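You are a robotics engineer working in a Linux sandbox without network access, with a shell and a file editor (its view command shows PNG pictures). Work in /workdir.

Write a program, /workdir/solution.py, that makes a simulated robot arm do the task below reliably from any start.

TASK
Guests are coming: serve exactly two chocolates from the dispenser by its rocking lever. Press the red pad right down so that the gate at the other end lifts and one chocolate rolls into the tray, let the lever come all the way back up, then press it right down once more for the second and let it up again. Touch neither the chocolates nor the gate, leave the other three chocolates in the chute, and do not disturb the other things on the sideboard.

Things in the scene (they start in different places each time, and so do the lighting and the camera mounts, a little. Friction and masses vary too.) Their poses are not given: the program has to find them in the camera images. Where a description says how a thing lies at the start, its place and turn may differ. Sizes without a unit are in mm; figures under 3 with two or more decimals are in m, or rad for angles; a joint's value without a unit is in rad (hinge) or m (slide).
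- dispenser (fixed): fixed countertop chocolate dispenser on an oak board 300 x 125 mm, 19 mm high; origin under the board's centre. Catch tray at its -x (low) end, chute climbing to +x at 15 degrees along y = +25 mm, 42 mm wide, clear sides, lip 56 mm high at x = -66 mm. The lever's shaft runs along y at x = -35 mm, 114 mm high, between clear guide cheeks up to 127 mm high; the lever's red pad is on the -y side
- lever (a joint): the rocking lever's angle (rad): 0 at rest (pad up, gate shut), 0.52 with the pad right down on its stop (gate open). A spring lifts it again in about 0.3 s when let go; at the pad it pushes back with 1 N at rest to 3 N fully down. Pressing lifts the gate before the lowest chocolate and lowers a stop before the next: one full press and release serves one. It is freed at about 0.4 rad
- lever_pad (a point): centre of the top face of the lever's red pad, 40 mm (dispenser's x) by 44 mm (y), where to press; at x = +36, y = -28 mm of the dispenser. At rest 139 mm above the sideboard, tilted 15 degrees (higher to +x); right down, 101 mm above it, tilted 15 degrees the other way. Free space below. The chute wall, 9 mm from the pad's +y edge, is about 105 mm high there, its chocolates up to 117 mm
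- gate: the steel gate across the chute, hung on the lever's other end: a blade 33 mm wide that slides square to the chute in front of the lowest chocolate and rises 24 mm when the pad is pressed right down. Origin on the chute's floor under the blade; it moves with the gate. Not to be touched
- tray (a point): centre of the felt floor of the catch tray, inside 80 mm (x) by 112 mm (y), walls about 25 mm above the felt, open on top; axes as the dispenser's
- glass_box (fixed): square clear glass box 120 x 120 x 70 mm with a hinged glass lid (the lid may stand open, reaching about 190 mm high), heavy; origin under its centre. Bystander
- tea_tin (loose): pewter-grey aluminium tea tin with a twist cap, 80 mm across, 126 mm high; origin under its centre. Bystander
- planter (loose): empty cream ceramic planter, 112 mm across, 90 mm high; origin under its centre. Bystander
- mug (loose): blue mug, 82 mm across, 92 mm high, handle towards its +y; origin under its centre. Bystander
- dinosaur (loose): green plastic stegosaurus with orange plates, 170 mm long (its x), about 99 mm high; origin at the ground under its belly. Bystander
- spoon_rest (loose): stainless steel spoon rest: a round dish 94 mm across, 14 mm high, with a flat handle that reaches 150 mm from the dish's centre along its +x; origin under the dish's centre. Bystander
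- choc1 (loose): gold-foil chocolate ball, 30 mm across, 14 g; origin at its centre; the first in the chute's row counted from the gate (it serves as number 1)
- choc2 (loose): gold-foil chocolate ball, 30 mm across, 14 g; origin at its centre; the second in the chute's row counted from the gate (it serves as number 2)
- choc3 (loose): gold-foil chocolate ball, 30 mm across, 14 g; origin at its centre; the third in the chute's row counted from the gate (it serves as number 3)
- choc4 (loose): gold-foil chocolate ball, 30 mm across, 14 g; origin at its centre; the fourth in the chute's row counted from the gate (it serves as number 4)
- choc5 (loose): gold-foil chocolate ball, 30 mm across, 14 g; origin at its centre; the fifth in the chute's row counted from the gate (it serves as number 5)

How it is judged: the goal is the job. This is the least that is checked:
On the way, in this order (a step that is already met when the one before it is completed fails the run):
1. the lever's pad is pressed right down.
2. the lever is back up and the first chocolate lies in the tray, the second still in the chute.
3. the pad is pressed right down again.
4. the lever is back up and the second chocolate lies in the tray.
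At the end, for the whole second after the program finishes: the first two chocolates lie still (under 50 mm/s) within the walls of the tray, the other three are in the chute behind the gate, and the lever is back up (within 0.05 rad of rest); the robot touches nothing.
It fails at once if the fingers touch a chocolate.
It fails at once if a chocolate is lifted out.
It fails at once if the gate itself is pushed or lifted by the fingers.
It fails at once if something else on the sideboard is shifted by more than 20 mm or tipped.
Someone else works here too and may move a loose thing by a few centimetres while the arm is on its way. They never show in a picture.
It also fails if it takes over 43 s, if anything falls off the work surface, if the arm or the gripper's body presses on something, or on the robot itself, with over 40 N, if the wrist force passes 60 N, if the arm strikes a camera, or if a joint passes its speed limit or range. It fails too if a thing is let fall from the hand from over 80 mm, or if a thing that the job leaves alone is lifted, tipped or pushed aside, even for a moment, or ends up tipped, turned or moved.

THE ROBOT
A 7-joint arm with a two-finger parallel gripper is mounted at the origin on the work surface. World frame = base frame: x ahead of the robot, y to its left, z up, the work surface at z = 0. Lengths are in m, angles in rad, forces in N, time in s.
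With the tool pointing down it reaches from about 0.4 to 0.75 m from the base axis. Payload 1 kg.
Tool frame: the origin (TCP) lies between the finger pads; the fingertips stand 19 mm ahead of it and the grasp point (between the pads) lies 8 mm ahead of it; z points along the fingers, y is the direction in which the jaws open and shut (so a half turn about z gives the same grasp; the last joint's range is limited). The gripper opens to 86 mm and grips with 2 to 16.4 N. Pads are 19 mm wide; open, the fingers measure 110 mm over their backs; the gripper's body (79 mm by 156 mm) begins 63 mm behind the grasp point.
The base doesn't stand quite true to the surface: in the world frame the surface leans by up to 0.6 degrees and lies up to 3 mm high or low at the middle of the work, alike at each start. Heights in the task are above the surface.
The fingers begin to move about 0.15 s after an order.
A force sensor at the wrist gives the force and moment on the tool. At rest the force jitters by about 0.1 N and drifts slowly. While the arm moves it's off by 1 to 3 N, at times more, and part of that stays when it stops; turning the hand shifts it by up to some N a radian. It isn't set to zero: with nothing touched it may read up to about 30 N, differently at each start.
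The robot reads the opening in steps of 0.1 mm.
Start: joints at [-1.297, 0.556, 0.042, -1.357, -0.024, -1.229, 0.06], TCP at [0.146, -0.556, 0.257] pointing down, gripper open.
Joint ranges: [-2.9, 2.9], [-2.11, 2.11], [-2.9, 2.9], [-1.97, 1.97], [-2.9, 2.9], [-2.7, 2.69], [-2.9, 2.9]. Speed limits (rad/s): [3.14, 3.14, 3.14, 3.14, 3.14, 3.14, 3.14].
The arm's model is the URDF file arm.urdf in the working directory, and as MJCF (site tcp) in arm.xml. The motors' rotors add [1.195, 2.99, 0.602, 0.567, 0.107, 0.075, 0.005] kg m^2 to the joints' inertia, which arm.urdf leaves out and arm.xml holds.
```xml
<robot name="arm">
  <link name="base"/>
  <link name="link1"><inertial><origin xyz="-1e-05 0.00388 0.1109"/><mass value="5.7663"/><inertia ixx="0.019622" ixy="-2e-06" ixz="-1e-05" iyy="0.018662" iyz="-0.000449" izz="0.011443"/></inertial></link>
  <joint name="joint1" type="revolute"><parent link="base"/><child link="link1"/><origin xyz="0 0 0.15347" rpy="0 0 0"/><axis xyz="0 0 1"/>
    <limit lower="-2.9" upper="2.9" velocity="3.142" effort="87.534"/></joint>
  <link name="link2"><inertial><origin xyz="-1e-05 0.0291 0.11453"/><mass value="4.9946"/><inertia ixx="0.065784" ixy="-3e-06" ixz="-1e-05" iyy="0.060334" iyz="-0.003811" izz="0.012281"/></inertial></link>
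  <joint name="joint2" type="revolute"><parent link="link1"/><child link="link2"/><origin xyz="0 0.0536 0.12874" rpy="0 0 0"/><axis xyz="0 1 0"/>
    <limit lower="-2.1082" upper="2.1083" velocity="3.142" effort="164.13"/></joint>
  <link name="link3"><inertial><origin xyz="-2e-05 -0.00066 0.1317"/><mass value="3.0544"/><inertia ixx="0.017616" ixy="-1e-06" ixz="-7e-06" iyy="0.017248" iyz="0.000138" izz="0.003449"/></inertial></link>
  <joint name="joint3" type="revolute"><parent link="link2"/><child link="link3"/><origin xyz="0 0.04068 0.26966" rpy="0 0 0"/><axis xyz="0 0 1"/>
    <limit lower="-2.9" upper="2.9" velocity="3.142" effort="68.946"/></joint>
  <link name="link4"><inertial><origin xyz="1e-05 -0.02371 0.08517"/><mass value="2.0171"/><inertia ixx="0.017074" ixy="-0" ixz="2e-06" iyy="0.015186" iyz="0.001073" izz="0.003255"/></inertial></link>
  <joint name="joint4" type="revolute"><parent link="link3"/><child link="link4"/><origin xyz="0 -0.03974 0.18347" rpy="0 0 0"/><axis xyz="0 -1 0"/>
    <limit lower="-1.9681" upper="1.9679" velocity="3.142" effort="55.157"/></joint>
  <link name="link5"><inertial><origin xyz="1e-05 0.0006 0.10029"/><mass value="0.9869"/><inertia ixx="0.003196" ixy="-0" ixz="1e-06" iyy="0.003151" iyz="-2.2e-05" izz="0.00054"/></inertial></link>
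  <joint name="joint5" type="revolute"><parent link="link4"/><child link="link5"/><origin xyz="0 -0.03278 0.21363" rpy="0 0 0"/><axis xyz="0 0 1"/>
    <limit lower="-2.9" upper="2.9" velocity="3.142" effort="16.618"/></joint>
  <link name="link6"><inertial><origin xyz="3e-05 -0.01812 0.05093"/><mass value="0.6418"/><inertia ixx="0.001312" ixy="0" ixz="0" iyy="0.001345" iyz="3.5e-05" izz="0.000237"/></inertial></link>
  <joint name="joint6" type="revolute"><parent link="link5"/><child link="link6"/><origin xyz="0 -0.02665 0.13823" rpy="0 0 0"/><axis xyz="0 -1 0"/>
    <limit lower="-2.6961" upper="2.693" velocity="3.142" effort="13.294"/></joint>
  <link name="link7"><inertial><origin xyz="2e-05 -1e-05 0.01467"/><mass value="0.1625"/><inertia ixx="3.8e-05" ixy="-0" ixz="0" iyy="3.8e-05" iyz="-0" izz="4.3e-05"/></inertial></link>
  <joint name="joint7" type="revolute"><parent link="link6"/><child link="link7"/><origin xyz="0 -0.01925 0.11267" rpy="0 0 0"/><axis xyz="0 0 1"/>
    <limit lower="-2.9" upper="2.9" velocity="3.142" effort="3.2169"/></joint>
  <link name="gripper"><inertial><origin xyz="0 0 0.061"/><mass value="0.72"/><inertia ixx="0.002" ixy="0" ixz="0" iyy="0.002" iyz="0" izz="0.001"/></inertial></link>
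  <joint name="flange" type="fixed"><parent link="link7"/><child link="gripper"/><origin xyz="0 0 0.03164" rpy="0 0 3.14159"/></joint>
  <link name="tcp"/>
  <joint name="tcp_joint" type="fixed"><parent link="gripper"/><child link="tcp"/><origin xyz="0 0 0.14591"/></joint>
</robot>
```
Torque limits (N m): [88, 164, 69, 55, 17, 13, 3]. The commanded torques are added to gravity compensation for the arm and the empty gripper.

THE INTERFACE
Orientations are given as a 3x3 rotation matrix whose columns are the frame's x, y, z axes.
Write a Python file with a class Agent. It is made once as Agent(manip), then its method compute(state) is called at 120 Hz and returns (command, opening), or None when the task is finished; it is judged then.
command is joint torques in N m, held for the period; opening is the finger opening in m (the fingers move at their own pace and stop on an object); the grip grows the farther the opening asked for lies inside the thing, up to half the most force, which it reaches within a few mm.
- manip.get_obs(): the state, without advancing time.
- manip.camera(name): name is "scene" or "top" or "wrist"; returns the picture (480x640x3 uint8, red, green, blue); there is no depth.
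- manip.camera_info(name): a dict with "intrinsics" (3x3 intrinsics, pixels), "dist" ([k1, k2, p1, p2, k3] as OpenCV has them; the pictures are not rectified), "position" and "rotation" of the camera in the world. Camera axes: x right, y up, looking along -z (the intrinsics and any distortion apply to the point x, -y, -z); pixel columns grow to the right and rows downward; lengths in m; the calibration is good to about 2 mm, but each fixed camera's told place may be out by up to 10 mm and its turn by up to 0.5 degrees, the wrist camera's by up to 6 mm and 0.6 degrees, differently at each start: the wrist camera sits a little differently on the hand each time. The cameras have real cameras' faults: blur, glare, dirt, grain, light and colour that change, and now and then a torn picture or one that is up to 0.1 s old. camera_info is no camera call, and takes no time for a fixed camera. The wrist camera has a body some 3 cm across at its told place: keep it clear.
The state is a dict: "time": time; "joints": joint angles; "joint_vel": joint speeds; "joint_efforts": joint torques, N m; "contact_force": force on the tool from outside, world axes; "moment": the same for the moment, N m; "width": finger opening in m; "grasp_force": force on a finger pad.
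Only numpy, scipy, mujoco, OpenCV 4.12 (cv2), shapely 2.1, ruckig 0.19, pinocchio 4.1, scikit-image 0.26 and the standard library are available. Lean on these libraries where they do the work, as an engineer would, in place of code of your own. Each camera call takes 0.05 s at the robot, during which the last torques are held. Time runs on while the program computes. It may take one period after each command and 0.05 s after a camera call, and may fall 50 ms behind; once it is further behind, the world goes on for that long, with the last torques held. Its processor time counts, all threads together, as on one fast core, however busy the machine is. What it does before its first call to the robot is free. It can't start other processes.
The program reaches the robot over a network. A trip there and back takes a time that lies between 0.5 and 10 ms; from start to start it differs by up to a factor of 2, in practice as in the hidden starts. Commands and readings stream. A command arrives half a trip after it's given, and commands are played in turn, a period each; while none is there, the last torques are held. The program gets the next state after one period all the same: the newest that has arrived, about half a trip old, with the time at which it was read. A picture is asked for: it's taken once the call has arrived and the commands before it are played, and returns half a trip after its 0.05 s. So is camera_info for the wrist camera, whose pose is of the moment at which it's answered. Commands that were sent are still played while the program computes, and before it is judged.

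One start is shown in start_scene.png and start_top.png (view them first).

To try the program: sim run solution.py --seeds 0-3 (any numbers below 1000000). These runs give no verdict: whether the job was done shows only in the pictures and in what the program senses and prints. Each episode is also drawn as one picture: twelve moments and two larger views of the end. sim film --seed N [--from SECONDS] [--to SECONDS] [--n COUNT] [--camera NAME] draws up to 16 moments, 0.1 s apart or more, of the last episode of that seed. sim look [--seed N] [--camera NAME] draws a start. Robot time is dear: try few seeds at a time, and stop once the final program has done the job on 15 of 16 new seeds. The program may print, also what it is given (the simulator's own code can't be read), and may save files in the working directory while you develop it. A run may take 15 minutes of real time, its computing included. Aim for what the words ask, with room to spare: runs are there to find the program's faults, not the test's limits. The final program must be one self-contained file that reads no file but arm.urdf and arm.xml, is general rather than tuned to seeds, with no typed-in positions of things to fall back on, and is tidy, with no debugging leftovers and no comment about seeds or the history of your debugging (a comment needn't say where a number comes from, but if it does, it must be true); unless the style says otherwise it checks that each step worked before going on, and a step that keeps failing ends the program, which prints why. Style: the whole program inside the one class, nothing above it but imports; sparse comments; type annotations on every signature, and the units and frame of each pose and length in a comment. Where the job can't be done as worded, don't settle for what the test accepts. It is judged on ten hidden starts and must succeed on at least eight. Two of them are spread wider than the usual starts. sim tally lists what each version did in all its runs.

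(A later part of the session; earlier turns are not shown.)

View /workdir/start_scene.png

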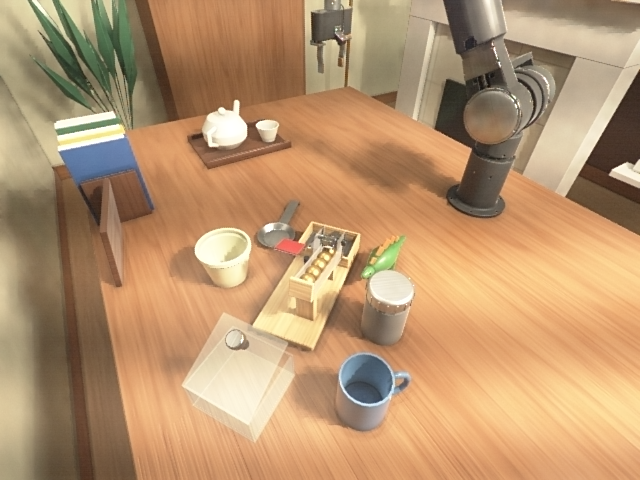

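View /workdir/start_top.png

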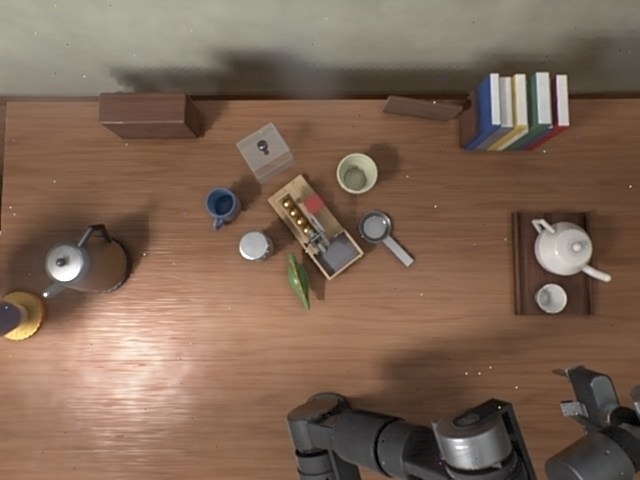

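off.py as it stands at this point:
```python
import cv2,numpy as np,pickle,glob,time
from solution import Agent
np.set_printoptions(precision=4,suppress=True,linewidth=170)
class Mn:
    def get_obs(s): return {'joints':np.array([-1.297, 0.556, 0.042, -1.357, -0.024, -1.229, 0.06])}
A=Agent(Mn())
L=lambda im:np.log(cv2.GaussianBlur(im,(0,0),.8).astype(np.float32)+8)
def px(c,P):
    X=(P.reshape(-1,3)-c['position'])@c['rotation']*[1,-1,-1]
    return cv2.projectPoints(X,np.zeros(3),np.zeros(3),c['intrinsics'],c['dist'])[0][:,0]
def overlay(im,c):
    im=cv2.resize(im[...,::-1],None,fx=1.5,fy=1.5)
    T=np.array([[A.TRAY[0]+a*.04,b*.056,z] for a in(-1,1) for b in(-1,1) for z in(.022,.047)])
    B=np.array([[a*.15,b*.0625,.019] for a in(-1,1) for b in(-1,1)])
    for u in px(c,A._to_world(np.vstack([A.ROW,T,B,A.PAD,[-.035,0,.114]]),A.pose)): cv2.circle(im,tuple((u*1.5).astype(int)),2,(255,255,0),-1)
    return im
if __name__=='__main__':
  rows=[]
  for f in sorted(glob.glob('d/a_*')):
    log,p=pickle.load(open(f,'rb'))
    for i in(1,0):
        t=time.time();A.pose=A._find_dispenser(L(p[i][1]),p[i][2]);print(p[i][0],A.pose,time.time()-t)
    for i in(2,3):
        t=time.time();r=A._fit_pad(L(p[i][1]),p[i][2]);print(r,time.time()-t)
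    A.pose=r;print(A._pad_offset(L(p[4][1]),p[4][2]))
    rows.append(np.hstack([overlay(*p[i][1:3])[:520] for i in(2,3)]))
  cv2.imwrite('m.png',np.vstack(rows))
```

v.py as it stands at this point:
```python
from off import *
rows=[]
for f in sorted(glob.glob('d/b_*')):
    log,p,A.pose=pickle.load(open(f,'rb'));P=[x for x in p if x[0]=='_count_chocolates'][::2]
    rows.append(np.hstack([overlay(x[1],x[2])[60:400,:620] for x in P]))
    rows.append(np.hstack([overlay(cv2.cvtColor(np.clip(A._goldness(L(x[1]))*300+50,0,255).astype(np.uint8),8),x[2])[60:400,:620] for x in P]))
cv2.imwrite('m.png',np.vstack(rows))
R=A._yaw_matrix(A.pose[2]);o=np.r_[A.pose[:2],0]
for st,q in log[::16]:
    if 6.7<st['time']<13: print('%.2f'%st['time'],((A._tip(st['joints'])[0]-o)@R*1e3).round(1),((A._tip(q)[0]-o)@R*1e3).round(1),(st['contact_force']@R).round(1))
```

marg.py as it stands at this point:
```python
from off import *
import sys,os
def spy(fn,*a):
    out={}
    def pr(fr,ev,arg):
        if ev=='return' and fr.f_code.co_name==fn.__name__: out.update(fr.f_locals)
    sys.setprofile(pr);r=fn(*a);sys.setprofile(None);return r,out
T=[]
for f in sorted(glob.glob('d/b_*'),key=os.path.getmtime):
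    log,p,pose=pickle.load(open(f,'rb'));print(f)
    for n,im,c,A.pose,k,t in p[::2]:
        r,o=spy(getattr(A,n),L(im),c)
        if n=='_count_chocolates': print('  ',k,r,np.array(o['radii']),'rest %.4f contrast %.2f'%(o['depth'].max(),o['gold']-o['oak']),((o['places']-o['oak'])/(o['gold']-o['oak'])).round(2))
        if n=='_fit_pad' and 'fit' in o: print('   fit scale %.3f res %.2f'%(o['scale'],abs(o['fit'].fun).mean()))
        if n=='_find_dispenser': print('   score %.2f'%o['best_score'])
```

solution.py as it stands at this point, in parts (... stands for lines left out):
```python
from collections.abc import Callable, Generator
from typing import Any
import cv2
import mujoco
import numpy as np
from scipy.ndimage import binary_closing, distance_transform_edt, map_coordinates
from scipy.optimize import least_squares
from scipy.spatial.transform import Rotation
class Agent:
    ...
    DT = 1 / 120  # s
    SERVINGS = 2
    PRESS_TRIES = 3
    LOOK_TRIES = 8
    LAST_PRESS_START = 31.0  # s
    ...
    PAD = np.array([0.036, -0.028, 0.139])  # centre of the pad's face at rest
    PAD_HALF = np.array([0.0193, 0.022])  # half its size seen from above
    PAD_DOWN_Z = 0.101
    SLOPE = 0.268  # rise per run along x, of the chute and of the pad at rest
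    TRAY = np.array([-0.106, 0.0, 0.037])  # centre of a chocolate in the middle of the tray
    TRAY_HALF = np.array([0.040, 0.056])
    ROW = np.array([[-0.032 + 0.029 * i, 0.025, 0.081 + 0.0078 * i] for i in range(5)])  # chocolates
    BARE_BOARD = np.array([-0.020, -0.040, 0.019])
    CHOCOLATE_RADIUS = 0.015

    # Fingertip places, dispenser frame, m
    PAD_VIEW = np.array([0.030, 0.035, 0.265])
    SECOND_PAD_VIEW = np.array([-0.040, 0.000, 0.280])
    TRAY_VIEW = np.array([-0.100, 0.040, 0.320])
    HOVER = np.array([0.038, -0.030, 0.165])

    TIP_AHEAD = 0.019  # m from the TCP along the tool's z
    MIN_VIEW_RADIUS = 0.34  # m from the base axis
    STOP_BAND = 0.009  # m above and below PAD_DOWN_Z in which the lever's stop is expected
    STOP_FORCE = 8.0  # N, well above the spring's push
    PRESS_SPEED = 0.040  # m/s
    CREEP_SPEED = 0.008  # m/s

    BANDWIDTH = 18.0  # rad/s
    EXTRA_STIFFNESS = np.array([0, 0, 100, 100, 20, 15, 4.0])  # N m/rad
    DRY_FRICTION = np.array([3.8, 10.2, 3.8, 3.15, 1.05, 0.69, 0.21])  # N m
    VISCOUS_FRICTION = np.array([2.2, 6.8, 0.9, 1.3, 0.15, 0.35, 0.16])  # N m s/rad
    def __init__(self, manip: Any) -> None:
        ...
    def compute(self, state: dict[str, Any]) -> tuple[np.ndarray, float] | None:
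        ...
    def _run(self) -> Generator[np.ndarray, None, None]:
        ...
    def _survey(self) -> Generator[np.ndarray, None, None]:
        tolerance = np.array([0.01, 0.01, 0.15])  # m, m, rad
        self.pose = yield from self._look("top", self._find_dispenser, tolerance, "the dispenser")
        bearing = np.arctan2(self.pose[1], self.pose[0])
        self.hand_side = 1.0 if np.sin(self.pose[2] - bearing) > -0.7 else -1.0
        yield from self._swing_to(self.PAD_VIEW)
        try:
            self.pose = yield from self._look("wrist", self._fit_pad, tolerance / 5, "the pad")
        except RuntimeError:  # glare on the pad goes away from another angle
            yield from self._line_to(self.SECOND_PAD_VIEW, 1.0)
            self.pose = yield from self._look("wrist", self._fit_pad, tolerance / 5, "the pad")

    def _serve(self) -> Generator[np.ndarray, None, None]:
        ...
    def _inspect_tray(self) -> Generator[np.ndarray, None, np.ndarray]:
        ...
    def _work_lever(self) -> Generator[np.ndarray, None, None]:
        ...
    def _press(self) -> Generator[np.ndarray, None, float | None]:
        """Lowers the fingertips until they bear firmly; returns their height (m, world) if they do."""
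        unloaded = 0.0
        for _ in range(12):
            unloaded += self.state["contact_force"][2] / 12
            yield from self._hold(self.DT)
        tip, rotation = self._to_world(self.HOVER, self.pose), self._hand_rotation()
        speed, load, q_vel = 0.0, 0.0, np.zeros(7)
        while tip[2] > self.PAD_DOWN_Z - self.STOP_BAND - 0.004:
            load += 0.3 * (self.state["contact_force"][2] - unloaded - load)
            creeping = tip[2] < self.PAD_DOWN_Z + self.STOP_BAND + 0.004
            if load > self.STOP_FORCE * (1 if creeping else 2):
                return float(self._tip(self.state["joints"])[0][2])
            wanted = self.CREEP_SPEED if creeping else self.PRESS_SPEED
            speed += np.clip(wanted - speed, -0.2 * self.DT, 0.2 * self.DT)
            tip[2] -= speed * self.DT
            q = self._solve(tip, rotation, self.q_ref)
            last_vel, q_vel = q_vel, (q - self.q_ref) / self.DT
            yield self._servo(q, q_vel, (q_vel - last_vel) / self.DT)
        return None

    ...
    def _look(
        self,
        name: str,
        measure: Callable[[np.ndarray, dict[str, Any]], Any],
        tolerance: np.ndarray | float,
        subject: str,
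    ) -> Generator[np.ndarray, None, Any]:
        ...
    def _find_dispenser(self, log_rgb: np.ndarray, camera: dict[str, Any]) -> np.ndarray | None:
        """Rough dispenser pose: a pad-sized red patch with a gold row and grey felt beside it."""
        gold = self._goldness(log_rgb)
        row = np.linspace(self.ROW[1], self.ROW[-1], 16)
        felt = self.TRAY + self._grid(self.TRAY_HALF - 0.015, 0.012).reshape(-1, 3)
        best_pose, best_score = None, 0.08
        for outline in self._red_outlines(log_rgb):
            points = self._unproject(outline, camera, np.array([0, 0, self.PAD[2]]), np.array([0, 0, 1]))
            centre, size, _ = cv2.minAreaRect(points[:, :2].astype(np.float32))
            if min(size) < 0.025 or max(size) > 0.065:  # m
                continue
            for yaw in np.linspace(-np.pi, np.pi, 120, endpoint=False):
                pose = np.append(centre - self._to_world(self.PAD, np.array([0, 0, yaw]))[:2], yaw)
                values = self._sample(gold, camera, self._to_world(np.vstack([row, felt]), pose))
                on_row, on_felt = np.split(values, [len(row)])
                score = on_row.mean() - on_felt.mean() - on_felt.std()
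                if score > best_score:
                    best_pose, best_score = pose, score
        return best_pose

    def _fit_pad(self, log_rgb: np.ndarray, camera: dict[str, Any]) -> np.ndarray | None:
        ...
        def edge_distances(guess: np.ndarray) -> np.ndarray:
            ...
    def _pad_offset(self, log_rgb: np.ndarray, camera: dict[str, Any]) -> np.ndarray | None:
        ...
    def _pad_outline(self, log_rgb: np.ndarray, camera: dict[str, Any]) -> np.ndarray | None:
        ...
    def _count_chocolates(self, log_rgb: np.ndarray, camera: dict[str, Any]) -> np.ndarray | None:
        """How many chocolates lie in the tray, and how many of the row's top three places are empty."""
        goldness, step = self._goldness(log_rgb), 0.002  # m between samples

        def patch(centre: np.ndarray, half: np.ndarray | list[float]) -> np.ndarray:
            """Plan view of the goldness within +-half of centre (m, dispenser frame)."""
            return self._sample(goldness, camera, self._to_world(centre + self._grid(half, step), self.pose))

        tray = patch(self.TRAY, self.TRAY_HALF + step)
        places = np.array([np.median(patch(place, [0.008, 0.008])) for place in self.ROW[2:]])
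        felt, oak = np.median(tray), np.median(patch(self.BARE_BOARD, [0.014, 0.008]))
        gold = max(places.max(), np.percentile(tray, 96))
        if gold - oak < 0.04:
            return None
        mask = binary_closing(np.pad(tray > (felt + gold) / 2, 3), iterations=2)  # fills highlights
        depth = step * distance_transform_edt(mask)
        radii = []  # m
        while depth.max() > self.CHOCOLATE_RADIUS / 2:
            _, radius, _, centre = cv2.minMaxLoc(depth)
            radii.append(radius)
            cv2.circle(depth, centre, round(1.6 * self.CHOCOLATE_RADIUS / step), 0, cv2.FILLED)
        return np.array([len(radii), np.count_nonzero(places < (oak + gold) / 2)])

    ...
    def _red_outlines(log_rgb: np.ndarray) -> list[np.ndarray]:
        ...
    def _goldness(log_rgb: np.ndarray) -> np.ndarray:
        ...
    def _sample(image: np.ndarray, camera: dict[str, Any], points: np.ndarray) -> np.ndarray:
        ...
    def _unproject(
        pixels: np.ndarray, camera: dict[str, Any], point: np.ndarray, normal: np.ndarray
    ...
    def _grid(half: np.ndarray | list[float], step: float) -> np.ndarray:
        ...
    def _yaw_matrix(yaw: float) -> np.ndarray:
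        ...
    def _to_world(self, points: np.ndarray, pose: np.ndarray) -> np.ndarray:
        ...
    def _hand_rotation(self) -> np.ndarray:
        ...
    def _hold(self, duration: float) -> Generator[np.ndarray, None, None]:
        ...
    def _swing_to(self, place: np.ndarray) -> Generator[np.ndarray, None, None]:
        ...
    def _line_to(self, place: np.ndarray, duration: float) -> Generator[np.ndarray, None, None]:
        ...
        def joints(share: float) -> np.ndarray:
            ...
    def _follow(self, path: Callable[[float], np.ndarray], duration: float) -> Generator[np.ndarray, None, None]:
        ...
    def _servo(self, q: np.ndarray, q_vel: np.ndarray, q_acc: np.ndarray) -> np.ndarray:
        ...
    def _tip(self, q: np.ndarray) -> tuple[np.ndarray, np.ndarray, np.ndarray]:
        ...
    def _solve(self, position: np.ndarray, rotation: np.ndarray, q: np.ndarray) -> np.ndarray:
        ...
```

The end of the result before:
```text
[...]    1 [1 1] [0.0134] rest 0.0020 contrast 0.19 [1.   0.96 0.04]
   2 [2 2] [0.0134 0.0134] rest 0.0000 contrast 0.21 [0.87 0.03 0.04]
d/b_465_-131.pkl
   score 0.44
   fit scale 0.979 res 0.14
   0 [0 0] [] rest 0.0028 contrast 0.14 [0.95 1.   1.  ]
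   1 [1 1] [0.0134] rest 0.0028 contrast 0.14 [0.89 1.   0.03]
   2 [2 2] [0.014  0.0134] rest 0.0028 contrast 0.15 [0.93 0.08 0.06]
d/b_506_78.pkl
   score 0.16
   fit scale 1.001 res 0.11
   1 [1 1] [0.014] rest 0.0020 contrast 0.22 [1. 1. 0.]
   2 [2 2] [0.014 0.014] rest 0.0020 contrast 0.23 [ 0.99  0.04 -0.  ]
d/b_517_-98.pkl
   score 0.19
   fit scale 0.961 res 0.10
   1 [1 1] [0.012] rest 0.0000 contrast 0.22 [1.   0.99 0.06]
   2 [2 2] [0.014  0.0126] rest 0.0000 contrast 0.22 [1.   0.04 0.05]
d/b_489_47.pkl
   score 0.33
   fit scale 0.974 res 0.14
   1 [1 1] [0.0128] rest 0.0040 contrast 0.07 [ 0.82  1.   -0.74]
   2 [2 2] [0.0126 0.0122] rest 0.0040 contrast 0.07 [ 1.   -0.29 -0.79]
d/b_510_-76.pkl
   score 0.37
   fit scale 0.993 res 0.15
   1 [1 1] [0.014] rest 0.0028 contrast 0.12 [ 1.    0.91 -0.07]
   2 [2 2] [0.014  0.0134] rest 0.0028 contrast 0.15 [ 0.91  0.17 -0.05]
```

```bash
cd /workdir; cat > v.py <<'E'
from off import *
cols=[]
for f in ['489_47','510_-76','517_-98']:
    log,p,A.pose=pickle.load(open(f'd/b_{f}.pkl','rb'));x=p[-1];h=p[4]
    cols.append(np.vstack([overlay(x[1],x[2])[60:400,:620],overlay(cv2.cvtColor(np.clip(A._goldness(L(x[1]))*300+50,0,255).astype(np.uint8),8),x[2])[60:400,:620],h[1][:,:620,::-1]]))
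cv2.imwrite('m.png',np.hstack(cols))
E
python3 v.py
```

View /workdir/m.png

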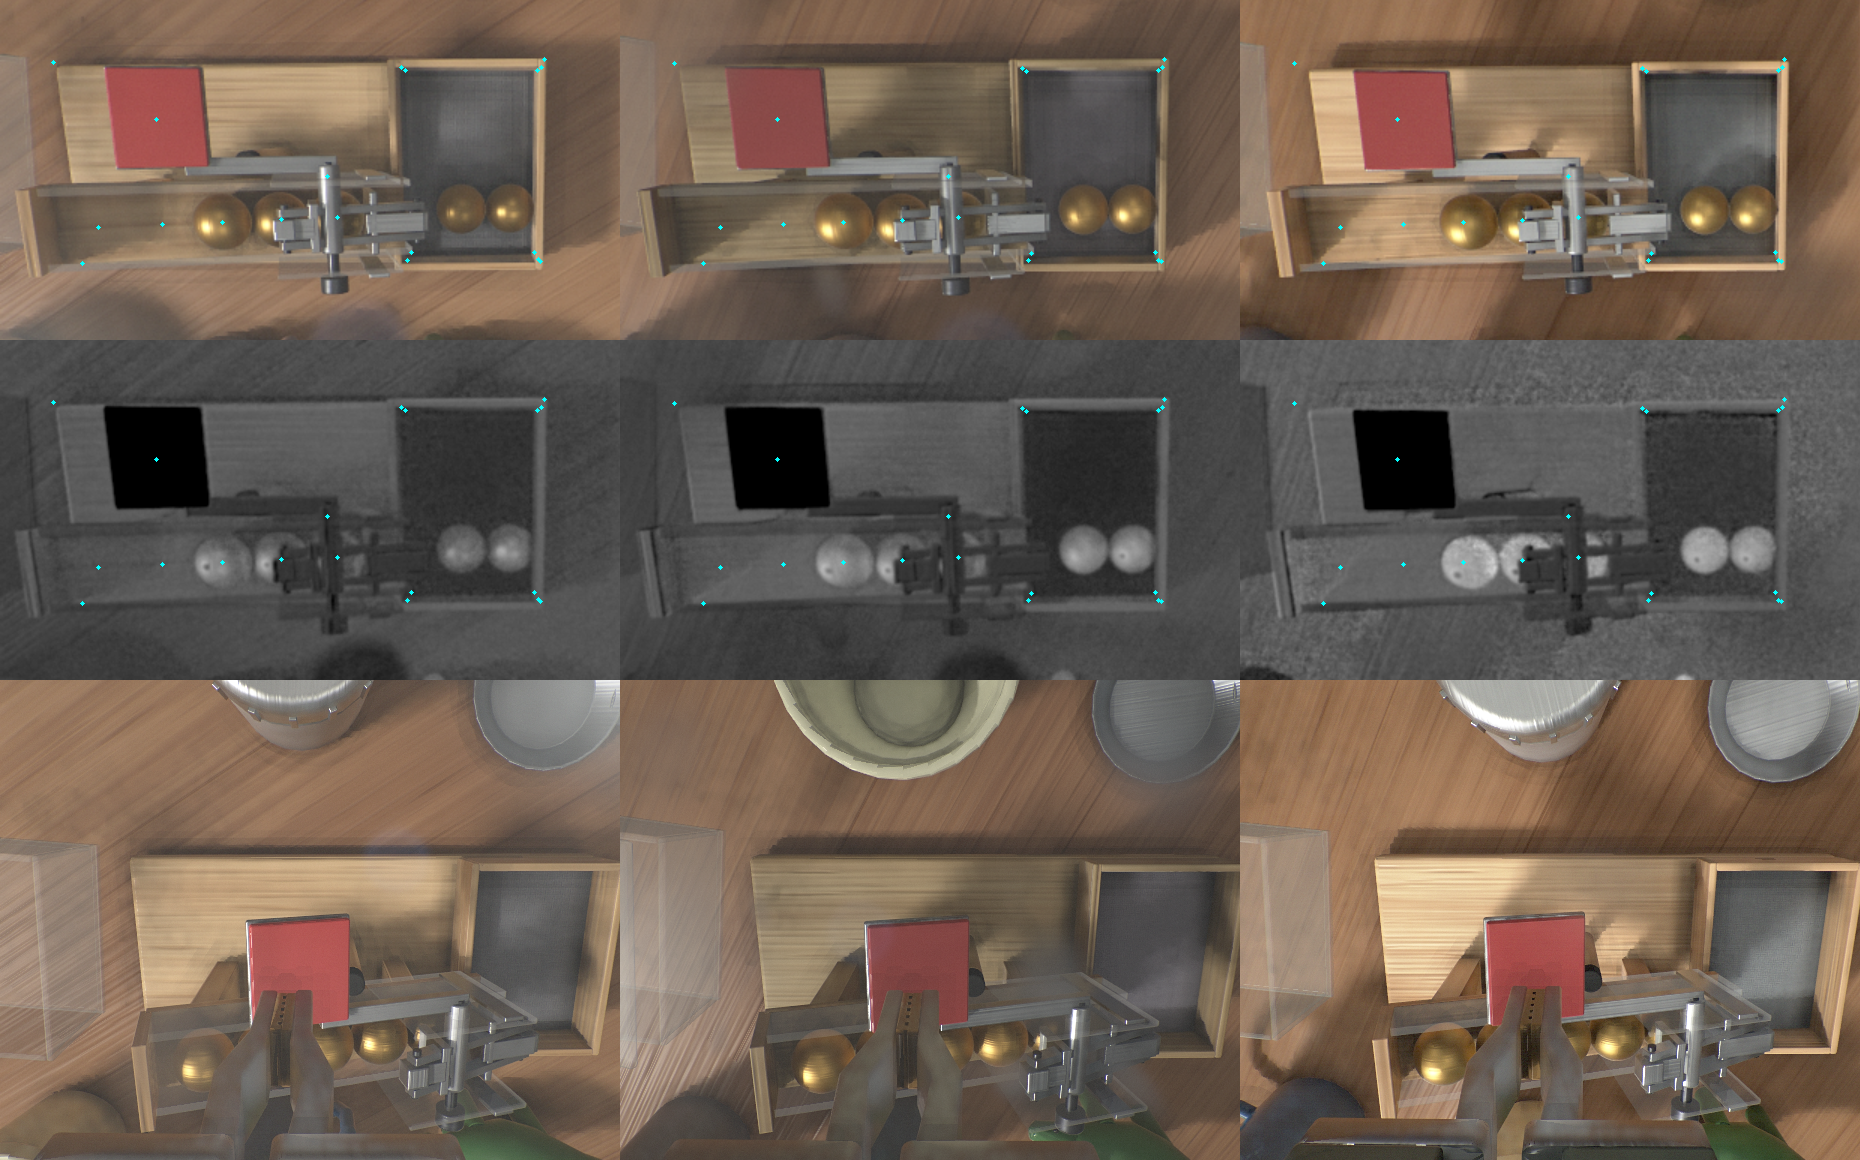

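```bash
cd /workdir; python3 - <<'E'
s=open('solution.py').read()
def rep(a,b):
    global s
    assert s.count(a)==1,a
    s=s.replace(a,b)
rep('''        felt, oak = np.median(tray), np.median(patch(self.BARE_BOARD, [0.014, 0.008]))
        gold = max(places.max(), np.percentile(tray, 96))
        if gold - oak < 0.04:
''','''        felt, gold = np.median(tray), max(places.max(), np.percentile(tray, 96))
        if gold - felt < 0.06:
''')
rep("    BARE_BOARD = np.array([-0.020, -0.040, 0.019])\n","")
rep("        radii = []  # m\n","        in_tray = 0\n")
rep("            _, radius, _, centre = cv2.minMaxLoc(depth)\n            radii.append(radius)\n","            in_tray += 1\n            centre = cv2.minMaxLoc(depth)[3]\n")
rep("[len(radii), np.count_nonzero(places < (oak + gold) / 2)]","[in_tray, np.count_nonzero(places < felt + 0.75 * (gold - felt))]")
rep("None, 0.08","None, 0.02")
rep('''        while tip[2] > self.PAD_DOWN_Z - self.STOP_BAND - 0.004:
''','''        lowest = np.append(tip[:2], self.PAD_DOWN_Z - self.CREEP_BAND)
        self._solve(lowest, rotation, self.q_ref)  # fails before touching if the stop is out of reach
        while tip[2] > lowest[2]:
''')
rep("self.PAD_DOWN_Z + self.STOP_BAND + 0.004","self.PAD_DOWN_Z + self.CREEP_BAND")
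rep("    STOP_FORCE =","    CREEP_BAND = 0.013  # m above and below PAD_DOWN_Z in which the fingertips feel for it\n    STOP_FORCE =")
rep("# glare on the pad goes away from another angle","# another angle, in case of glare on the pad")
open('solution.py','w').write(s)
s=open('marg.py').read()
a=s.index("np.array(o['radii'])");b=s.index("\n",a)
open('marg.py','w').write(s[:a]+"'contrast %.2f'%(o['gold']-o['felt']),((o['places']-o['felt'])/(o['gold']-o['felt'])).round(2))"+s[b:])
E
python3 marg.py | grep contrast
python3 - <<'E'
from off import *
for seq in [[(1,1),(2,2)],[(0,0),(1,1),(2,2)],[(0,0)]*3,[(1,1),(1,2)],[(1,1),(3,3)]]:
    class B(Agent):
        def _survey(s): yield from ()
        _work_lever=_survey
        def _hold(s,t): yield from ()
        def _inspect_tray(s):
            yield from ()
            return next(it)
    it=iter(seq);b=B(Mn());print(seq,end=' ');b.compute({'time':0})
E
sim run solution.py --seeds 1000-1005
```

```text
   0 [0 0] contrast 0.32 [1.   0.98 0.97]
   1 [1 1] contrast 0.33 [1.   0.97 0.43]
   2 [2 2] contrast 0.34 [0.92 0.4  0.4 ]
   0 [0 0] contrast 0.28 [0.98 1.   1.  ]
   1 [1 1] contrast 0.29 [0.95 1.   0.51]
   2 [2 2] contrast 0.28 [0.96 0.52 0.5 ]
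   1 [1 1] contrast 0.41 [1.   1.   0.48]
   2 [2 2] contrast 0.42 [0.99 0.49 0.46]
   1 [1 1] contrast 0.35 [1.   0.99 0.41]
   2 [2 2] contrast 0.35 [1.   0.38 0.39]
   1 [1 1] contrast 0.22 [0.94 1.   0.45]
   2 [2 2] contrast 0.21 [1.   0.6  0.44]
   1 [1 1] contrast 0.29 [1.   0.96 0.54]
   2 [2 2] contrast 0.30 [0.96 0.59 0.48]
[(1, 1), (2, 2)] Done: two chocolates are in the tray, three in the chute, and the lever is up.
[(0, 0), (1, 1), (2, 2)] Done: two chocolates are in the tray, three in the chute, and the lever is up.
[(0, 0), (0, 0), (0, 0)] Stopped: 3 presses in a row served nothing.
[(1, 1), (1, 2)] Stopped: expected 2 served, saw 1 in the tray, 2 gone.
[(1, 1), (3, 3)] Stopped: expected 2 served, saw 3 in the tray, 3 gone.
seed 1000: ran (24.8 s)
  peaks (forces smoothed over 0.04 s; joint_speed as a share of its limit): {'wrist_N': 8.74, 'joint_speed': 0.4}
  printed:
    Done: two chocolates are in the tray, three in the chute, and the lever is up.
seed 1001: ran (24.32 s)
  peaks (forces smoothed over 0.04 s; joint_speed as a share of its limit): {'wrist_N': 8.97, 'joint_speed': 0.35}
  printed:
    Done: two chocolates are in the tray, three in the chute, and the lever is up.
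seed 1002: ran (24.74 s)
  peaks (forces smoothed over 0.04 s; joint_speed as a share of its limit): {'wrist_N': 9.29, 'joint_speed': 0.34}
  printed:
    Done: two chocolates are in the tray, three in the chute, and the lever is up.
seed 1003: ran (24.7 s)
  peaks (forces smoothed over 0.04 s; joint_speed as a share of its limit): {'wrist_N': 9.05, 'joint_speed': 0.37}
  printed:
    Done: two chocolates are in the tray, three in the chute, and the lever is up.
seed 1004: ran (24.67 s)
  peaks (forces smoothed over 0.04 s; joint_speed as a share of its limit): {'wrist_N': 9.49, 'joint_speed': 0.35}
  printed:
    Done: two chocolates are in the tray, three in the chute, and the lever is up.
seed 1005: ran (24.72 s)
  peaks (forces smoothed over 0.04 s; joint_speed as a share of its limit): {'wrist_N': 9.11, 'joint_speed': 0.4}
  printed:
    Done: two chocolates are in the tray, three in the chute, and the lever is up.
seed 1000 drawn, picture: /workdir/pics/film_15_1000.png
seed 1001 drawn, picture: /workdir/pics/film_15_1001.png
seed 1002 drawn, picture: /workdir/pics/film_15_1002.png
seed 1003 drawn, picture: /workdir/pics/film_15_1003.png
seed 1004 drawn, picture: /workdir/pics/film_15_1004.png
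seed 1005 drawn, picture: /workdir/pics/film_15_1005.png
6 run
```

```bash
cd /workdir; sim run solution.py --seeds 1006-1010 | grep -v drawn;  sim run solution.py --seeds 1011-1015 | grep -v drawn
python3 - <<'E'
import cv2,glob,numpy as np
I=[cv2.imread(glob.glob(f'pics/film_*_{s}.png')[0]) for s in range(1000,1016)]
g=lambda T:np.vstack([np.hstack(T[i:i+4]) for i in range(0,16,4)])
cv2.imwrite('m.png',g([i[690:940,:420] for i in I]))
cv2.imwrite('m2.png',g([cv2.resize(np.hstack([i[70:225,45:255],i[520:675,945:1155]]),None,fx=1.17,fy=1.17,interpolation=cv2.INTER_CUBIC) for i in I]))
E
sim tally
```

View /workdir/m.png

View /workdir/m2.png

```text
seed 1006: ran (24.93 s)
  peaks (forces smoothed over 0.04 s; joint_speed as a share of its limit): {'wrist_N': 8.99, 'joint_speed': 0.38}
  printed:
    Done: two chocolates are in the tray, three in the chute, and the lever is up.
seed 1007: ran (24.99 s)
  peaks (forces smoothed over 0.04 s; joint_speed as a share of its limit): {'wrist_N': 8.88, 'joint_speed': 0.4}
  printed:
    Done: two chocolates are in the tray, three in the chute, and the lever is up.
seed 1008: ran (24.96 s)
  peaks (forces smoothed over 0.04 s; joint_speed as a share of its limit): {'wrist_N': 9.06, 'joint_speed': 0.4}
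  printed:
    Done: two chocolates are in the tray, three in the chute, and the lever is up.
seed 1009: ran (24.77 s)
  peaks (forces smoothed over 0.04 s; joint_speed as a share of its limit): {'wrist_N': 8.95, 'joint_speed': 0.4}
  printed:
    Done: two chocolates are in the tray, three in the chute, and the lever is up.
seed 1010: ran (24.74 s)
  peaks (forces smoothed over 0.04 s; joint_speed as a share of its limit): {'wrist_N': 9.05, 'joint_speed': 0.4}
  printed:
    Done: two chocolates are in the tray, three in the chute, and the lever is up.
5 run
seed 1011: ran (24.81 s)
  peaks (forces smoothed over 0.04 s; joint_speed as a share of its limit): {'wrist_N': 9.08, 'joint_speed': 0.38}
  printed:
    Done: two chocolates are in the tray, three in the chute, and the lever is up.
seed 1012: ran (24.78 s)
  peaks (forces smoothed over 0.04 s; joint_speed as a share of its limit): {'wrist_N': 9.08, 'joint_speed': 0.4}
  printed:
    Done: two chocolates are in the tray, three in the chute, and the lever is up.
seed 1013: ran (24.88 s)
  peaks (forces smoothed over 0.04 s; joint_speed as a share of its limit): {'wrist_N': 8.78, 'joint_speed': 0.36}
  printed:
    Done: two chocolates are in the tray, three in the chute, and the lever is up.
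seed 1014: ran (24.42 s)
  peaks (forces smoothed over 0.04 s; joint_speed as a share of its limit): {'wrist_N': 9.25, 'joint_speed': 0.39}
  printed:
    Done: two chocolates are in the tray, three in the chute, and the lever is up.
seed 1015: ran (24.6 s)
  peaks (forces smoothed over 0.04 s; joint_speed as a share of its limit): {'wrist_N': 9.45, 'joint_speed': 0.38}
  printed:
    Done: two chocolates are in the tray, three in the chute, and the lever is up.
5 run
version 1, probe.py: 1 runs, on seeds 1; peak wrist force 0 N, highest fall 0 mm, largest shift of a thing to be left alone 0 mm
version 2, dev1.py: 2 runs, on seeds 1-2; peak wrist force 1 N, highest fall 0 mm, largest shift of a thing to be left alone 0 mm
version 3, dev2.py: 2 runs, on seeds 2-3; peak wrist force 9 N, highest fall 19 mm, largest shift of a thing to be left alone 0 mm
version 4, dev2.py: 4 runs, on seeds 11,13,18,26; peak wrist force 9 N, highest fall 22 mm, largest shift of a thing to be left alone 0 mm
version 5, solution.py as it stands: 16 runs, on seeds 1000-1015; peak wrist force 10 N, highest fall 22 mm, largest shift of a thing to be left alone 0 mm
```

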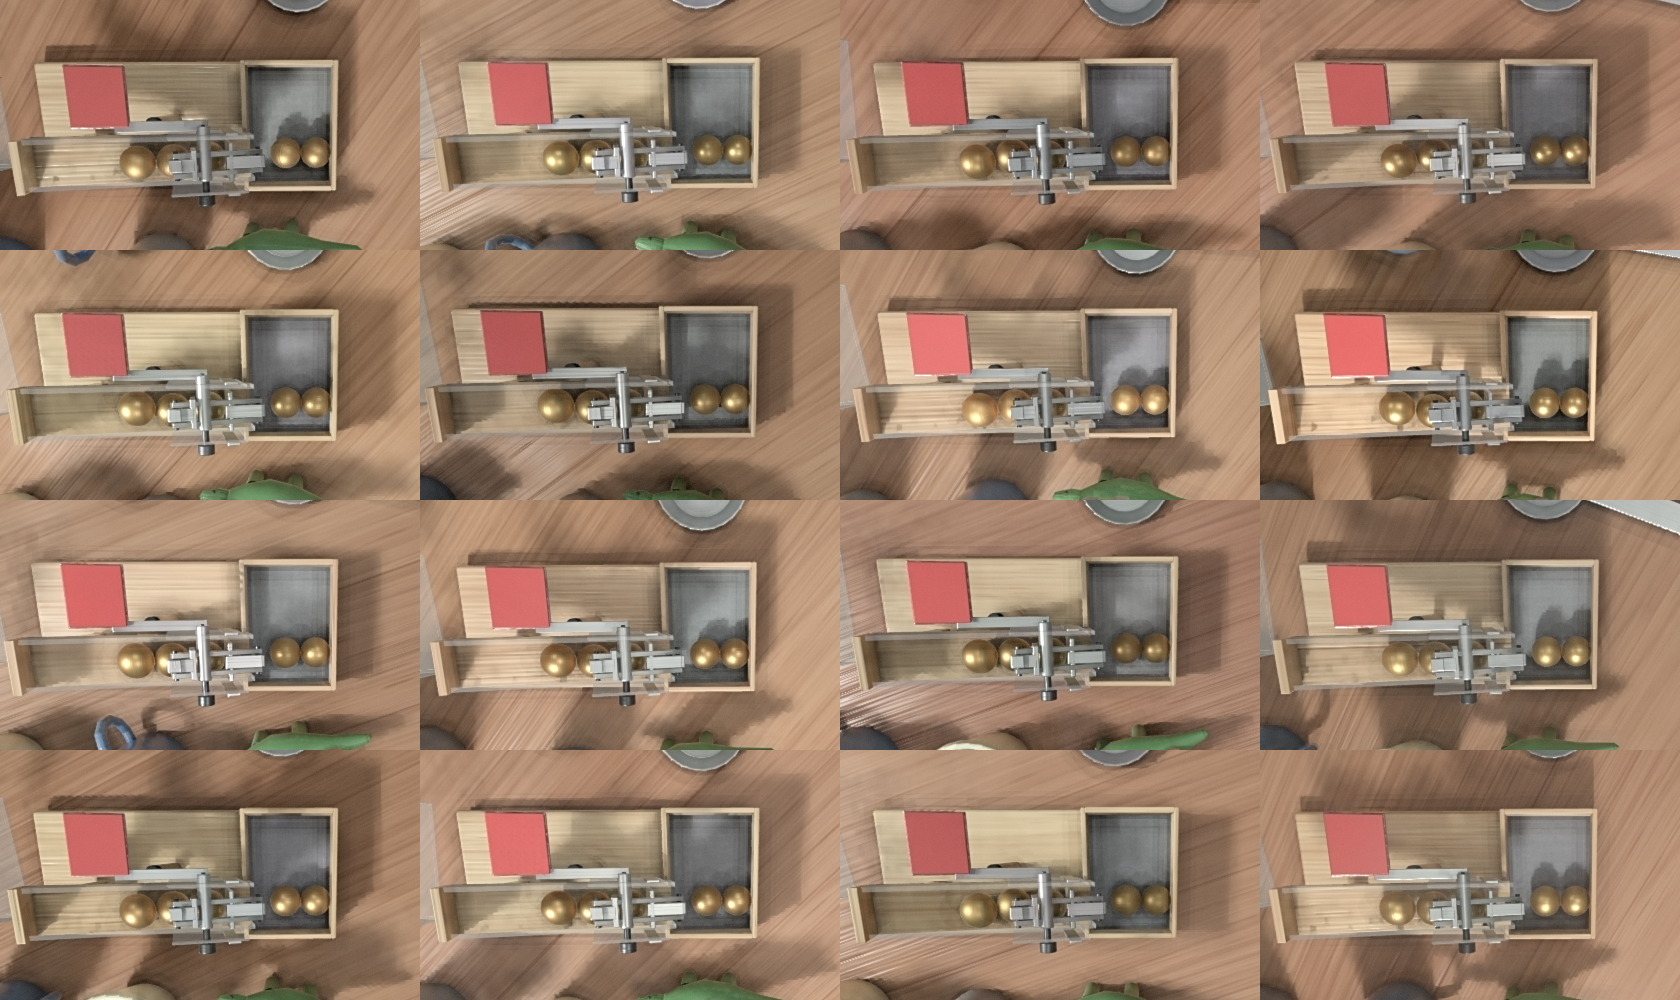

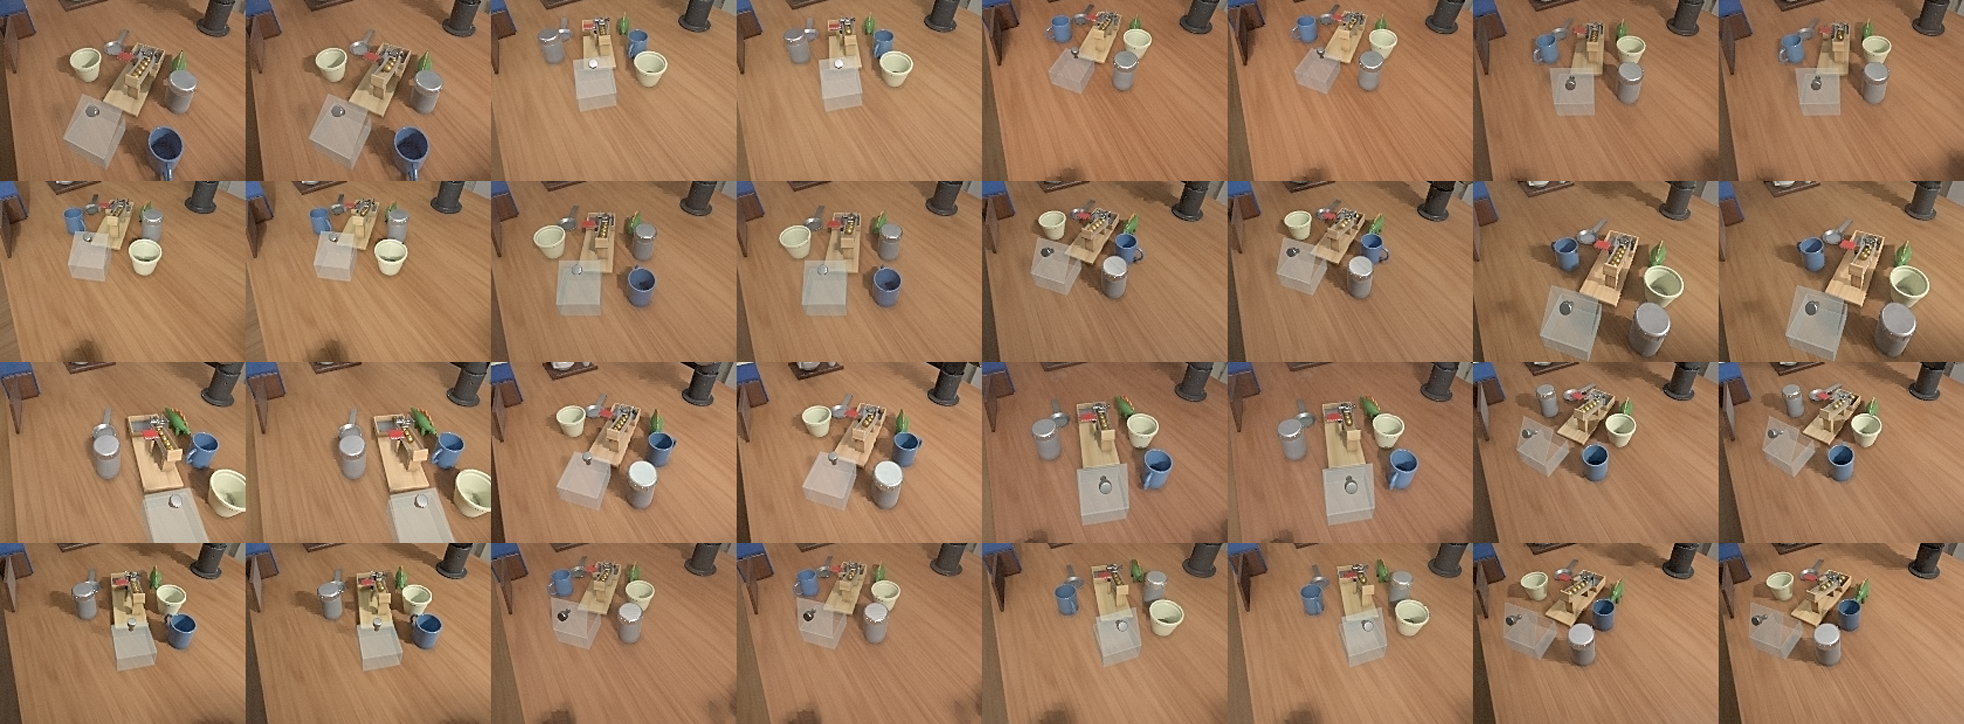

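```bash
cd /workdir; mkdir -p dev; mv probe.py dev1.py dev2.py v.py idf.py off.py loc.py tops.py marg.py wrap.txt m.png m2.png d dev/; sed -n 1,165p solution.py; grep -n -i "seed\|pickle\|open(" solution.py; sim tally solution.py
```

```text
from collections.abc import Callable, Generator
from typing import Any

import cv2
import mujoco
import numpy as np
from scipy.ndimage import binary_closing, distance_transform_edt, map_coordinates
from scipy.optimize import least_squares
from scipy.spatial.transform import Rotation


class Agent:
    """Serves two chocolates by pressing the dispenser's pad twice with the shut fingertips.

    Units are m, rad, N and s. "World" is the robot's base frame. "Dispenser" has its origin under
    the board's centre, x up the chute and z up. A dispenser pose is (x m, y m, yaw rad), world.
    Each step is a generator that yields one set of joint torques per control period.
    """

    DT = 1 / 120  # s
    SERVINGS = 2
    PRESS_TRIES = 3
    LOOK_TRIES = 8
    LAST_PRESS_START = 31.0  # s

    # Dispenser frame, m
    PAD = np.array([0.036, -0.028, 0.139])  # centre of the pad's face at rest
    PAD_HALF = np.array([0.0193, 0.022])  # half its size seen from above
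    PAD_DOWN_Z = 0.101
    SLOPE = 0.268  # rise per run along x, of the chute and of the pad at rest
    TRAY = np.array([-0.106, 0.0, 0.037])  # centre of a chocolate in the middle of the tray
    TRAY_HALF = np.array([0.040, 0.056])
    ROW = np.array([[-0.032 + 0.029 * i, 0.025, 0.081 + 0.0078 * i] for i in range(5)])  # chocolates
    CHOCOLATE_RADIUS = 0.015

    # Fingertip places, dispenser frame, m
    PAD_VIEW = np.array([0.030, 0.035, 0.265])
    SECOND_PAD_VIEW = np.array([-0.040, 0.000, 0.280])
    TRAY_VIEW = np.array([-0.100, 0.040, 0.320])
    HOVER = np.array([0.038, -0.030, 0.165])

    TIP_AHEAD = 0.019  # m from the TCP along the tool's z
    MIN_VIEW_RADIUS = 0.34  # m from the base axis
    STOP_BAND = 0.009  # m above and below PAD_DOWN_Z in which the lever's stop is expected
    CREEP_BAND = 0.013  # m above and below PAD_DOWN_Z in which the fingertips feel for it
    STOP_FORCE = 8.0  # N, well above the spring's push
    PRESS_SPEED = 0.040  # m/s
    CREEP_SPEED = 0.008  # m/s

    BANDWIDTH = 18.0  # rad/s
    EXTRA_STIFFNESS = np.array([0, 0, 100, 100, 20, 15, 4.0])  # N m/rad
    DRY_FRICTION = np.array([3.8, 10.2, 3.8, 3.15, 1.05, 0.69, 0.21])  # N m
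    VISCOUS_FRICTION = np.array([2.2, 6.8, 0.9, 1.3, 0.15, 0.35, 0.16])  # N m s/rad

    def __init__(self, manip: Any) -> None:
        self.manip = manip
        self.model = mujoco.MjModel.from_xml_path("arm.xml")
        self.model.opt.gravity[:] = 0  # the robot compensates gravity itself
        self.data = mujoco.MjData(self.model)
        cv2.setNumThreads(1)
        self.state = manip.get_obs()
        self.q_ref = np.array(self.state["joints"])
        self.pose = np.zeros(3)  # dispenser pose, set by _survey
        self.hand_side = 1.0  # +1 with the wrist camera on the dispenser's -y side, else -1
        self.steps = self._run()

    def compute(self, state: dict[str, Any]) -> tuple[np.ndarray, float] | None:
        self.state = state
        torque = next(self.steps, None)
        return None if torque is None else (torque, 0.0)

    # ---- The job ----

    def _run(self) -> Generator[np.ndarray, None, None]:
        try:
            yield from self._survey()
            yield from self._serve()
            print("Done: two chocolates are in the tray, three in the chute, and the lever is up.")
        except RuntimeError as failure:
            print(f"Stopped: {failure}.")
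        yield from self._hold(0.3)

    def _survey(self) -> Generator[np.ndarray, None, None]:
        tolerance = np.array([0.01, 0.01, 0.15])  # m, m, rad
        self.pose = yield from self._look("top", self._find_dispenser, tolerance, "the dispenser")
        bearing = np.arctan2(self.pose[1], self.pose[0])
        self.hand_side = 1.0 if np.sin(self.pose[2] - bearing) > -0.7 else -1.0
        yield from self._swing_to(self.PAD_VIEW)
        try:
            self.pose = yield from self._look("wrist", self._fit_pad, tolerance / 5, "the pad")
        except RuntimeError:  # another angle, in case of glare on the pad
            yield from self._line_to(self.SECOND_PAD_VIEW, 1.0)
            self.pose = yield from self._look("wrist", self._fit_pad, tolerance / 5, "the pad")

    def _serve(self) -> Generator[np.ndarray, None, None]:
        served = gone = misses = 0
        while served < self.SERVINGS:
            if misses == self.PRESS_TRIES:
                raise RuntimeError(f"{misses} presses in a row served nothing")
            if self.state["time"] > self.LAST_PRESS_START:
                raise RuntimeError(f"no time for another press, with {served} served")
            yield from self._work_lever()
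            in_tray, gone = yield from self._inspect_tray()
            if in_tray == served + 1:
                served, misses = in_tray, 0
            elif in_tray == gone == served:
                misses += 1
            else:
                raise RuntimeError(f"expected {served + 1} served, saw {in_tray} in the tray, {gone} gone")
        if gone != served:
            raise RuntimeError(f"{served} are in the tray, but {gone} seem gone from the chute")

    def _inspect_tray(self) -> Generator[np.ndarray, None, np.ndarray]:
        # A view too near the robot's base is moved outwards.
        view = self._to_world(self.TRAY_VIEW, self.pose) * [1, 1, 0]
        outwards = view * max(0.0, self.MIN_VIEW_RADIUS / np.linalg.norm(view) - 1)
        yield from self._line_to(self.TRAY_VIEW + outwards @ self._yaw_matrix(self.pose[2]), 1.3)
        counts = yield from self._look("wrist", self._count_chocolates, 0.1, "the chocolates")
        return counts.astype(int)

    def _work_lever(self) -> Generator[np.ndarray, None, None]:
        yield from self._line_to(self.HOVER + [0, 0, 0.04], 1.2)
        yield from self._line_to(self.HOVER, 0.6)
        before = yield from self._look("wrist", self._pad_offset, 0.001, "the pad")
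        if np.abs(before).max() > 0.008:  # m
            raise RuntimeError("the pad is not at rest under the fingers")
        stop_z = yield from self._press()
        on_stop = stop_z is not None and stop_z < self.PAD_DOWN_Z + self.STOP_BAND
        if on_stop:
            yield from self._hold(0.9)  # the chocolate rolls out under the gate
        yield from self._line_to(self.HOVER, 1.2)
        if not on_stop:
            raise RuntimeError("the lever's stop was not felt at its height")
        for _ in range(3):
            after = yield from self._look("wrist", self._pad_offset, 0.001, "the pad")
            if np.linalg.norm(after - before) < 0.002:  # m
                return
        raise RuntimeError("the lever did not come back up")

    def _press(self) -> Generator[np.ndarray, None, float | None]:
        """Lowers the fingertips until they bear firmly; returns their height (m, world) if they do."""
        unloaded = 0.0
        for _ in range(12):
            unloaded += self.state["contact_force"][2] / 12
            yield from self._hold(self.DT)
        tip, rotation = self._to_world(self.HOVER, self.pose), self._hand_rotation()
        speed, load, q_vel = 0.0, 0.0, np.zeros(7)
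        lowest = np.append(tip[:2], self.PAD_DOWN_Z - self.CREEP_BAND)
        self._solve(lowest, rotation, self.q_ref)  # fails before touching if the stop is out of reach
        while tip[2] > lowest[2]:
            load += 0.3 * (self.state["contact_force"][2] - unloaded - load)
            creeping = tip[2] < self.PAD_DOWN_Z + self.CREEP_BAND
            if load > self.STOP_FORCE * (1 if creeping else 2):
                return float(self._tip(self.state["joints"])[0][2])
            wanted = self.CREEP_SPEED if creeping else self.PRESS_SPEED
            speed += np.clip(wanted - speed, -0.2 * self.DT, 0.2 * self.DT)
            tip[2] -= speed * self.DT
            q = self._solve(tip, rotation, self.q_ref)
            last_vel, q_vel = q_vel, (q - self.q_ref) / self.DT
            yield self._servo(q, q_vel, (q_vel - last_vel) / self.DT)
        return None

    # ---- Vision ----

    def _look(
version 1, probe.py: 1 runs, on seeds 1; peak wrist force 0 N, highest fall 0 mm, largest shift of a thing to be left alone 0 mm
version 2, dev1.py: 2 runs, on seeds 1-2; peak wrist force 1 N, highest fall 0 mm, largest shift of a thing to be left alone 0 mm
version 3, dev2.py: 2 runs, on seeds 2-3; peak wrist force 9 N, highest fall 19 mm, largest shift of a thing to be left alone 0 mm
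version 4, dev2.py: 4 runs, on seeds 11,13,18,26; peak wrist force 9 N, highest fall 22 mm, largest shift of a thing to be left alone 0 mm
version 5, solution.py as it stands: 16 runs, on seeds 1000-1015; peak wrist force 10 N, highest fall 22 mm, largest shift of a thing to be left alone 0 mm
```

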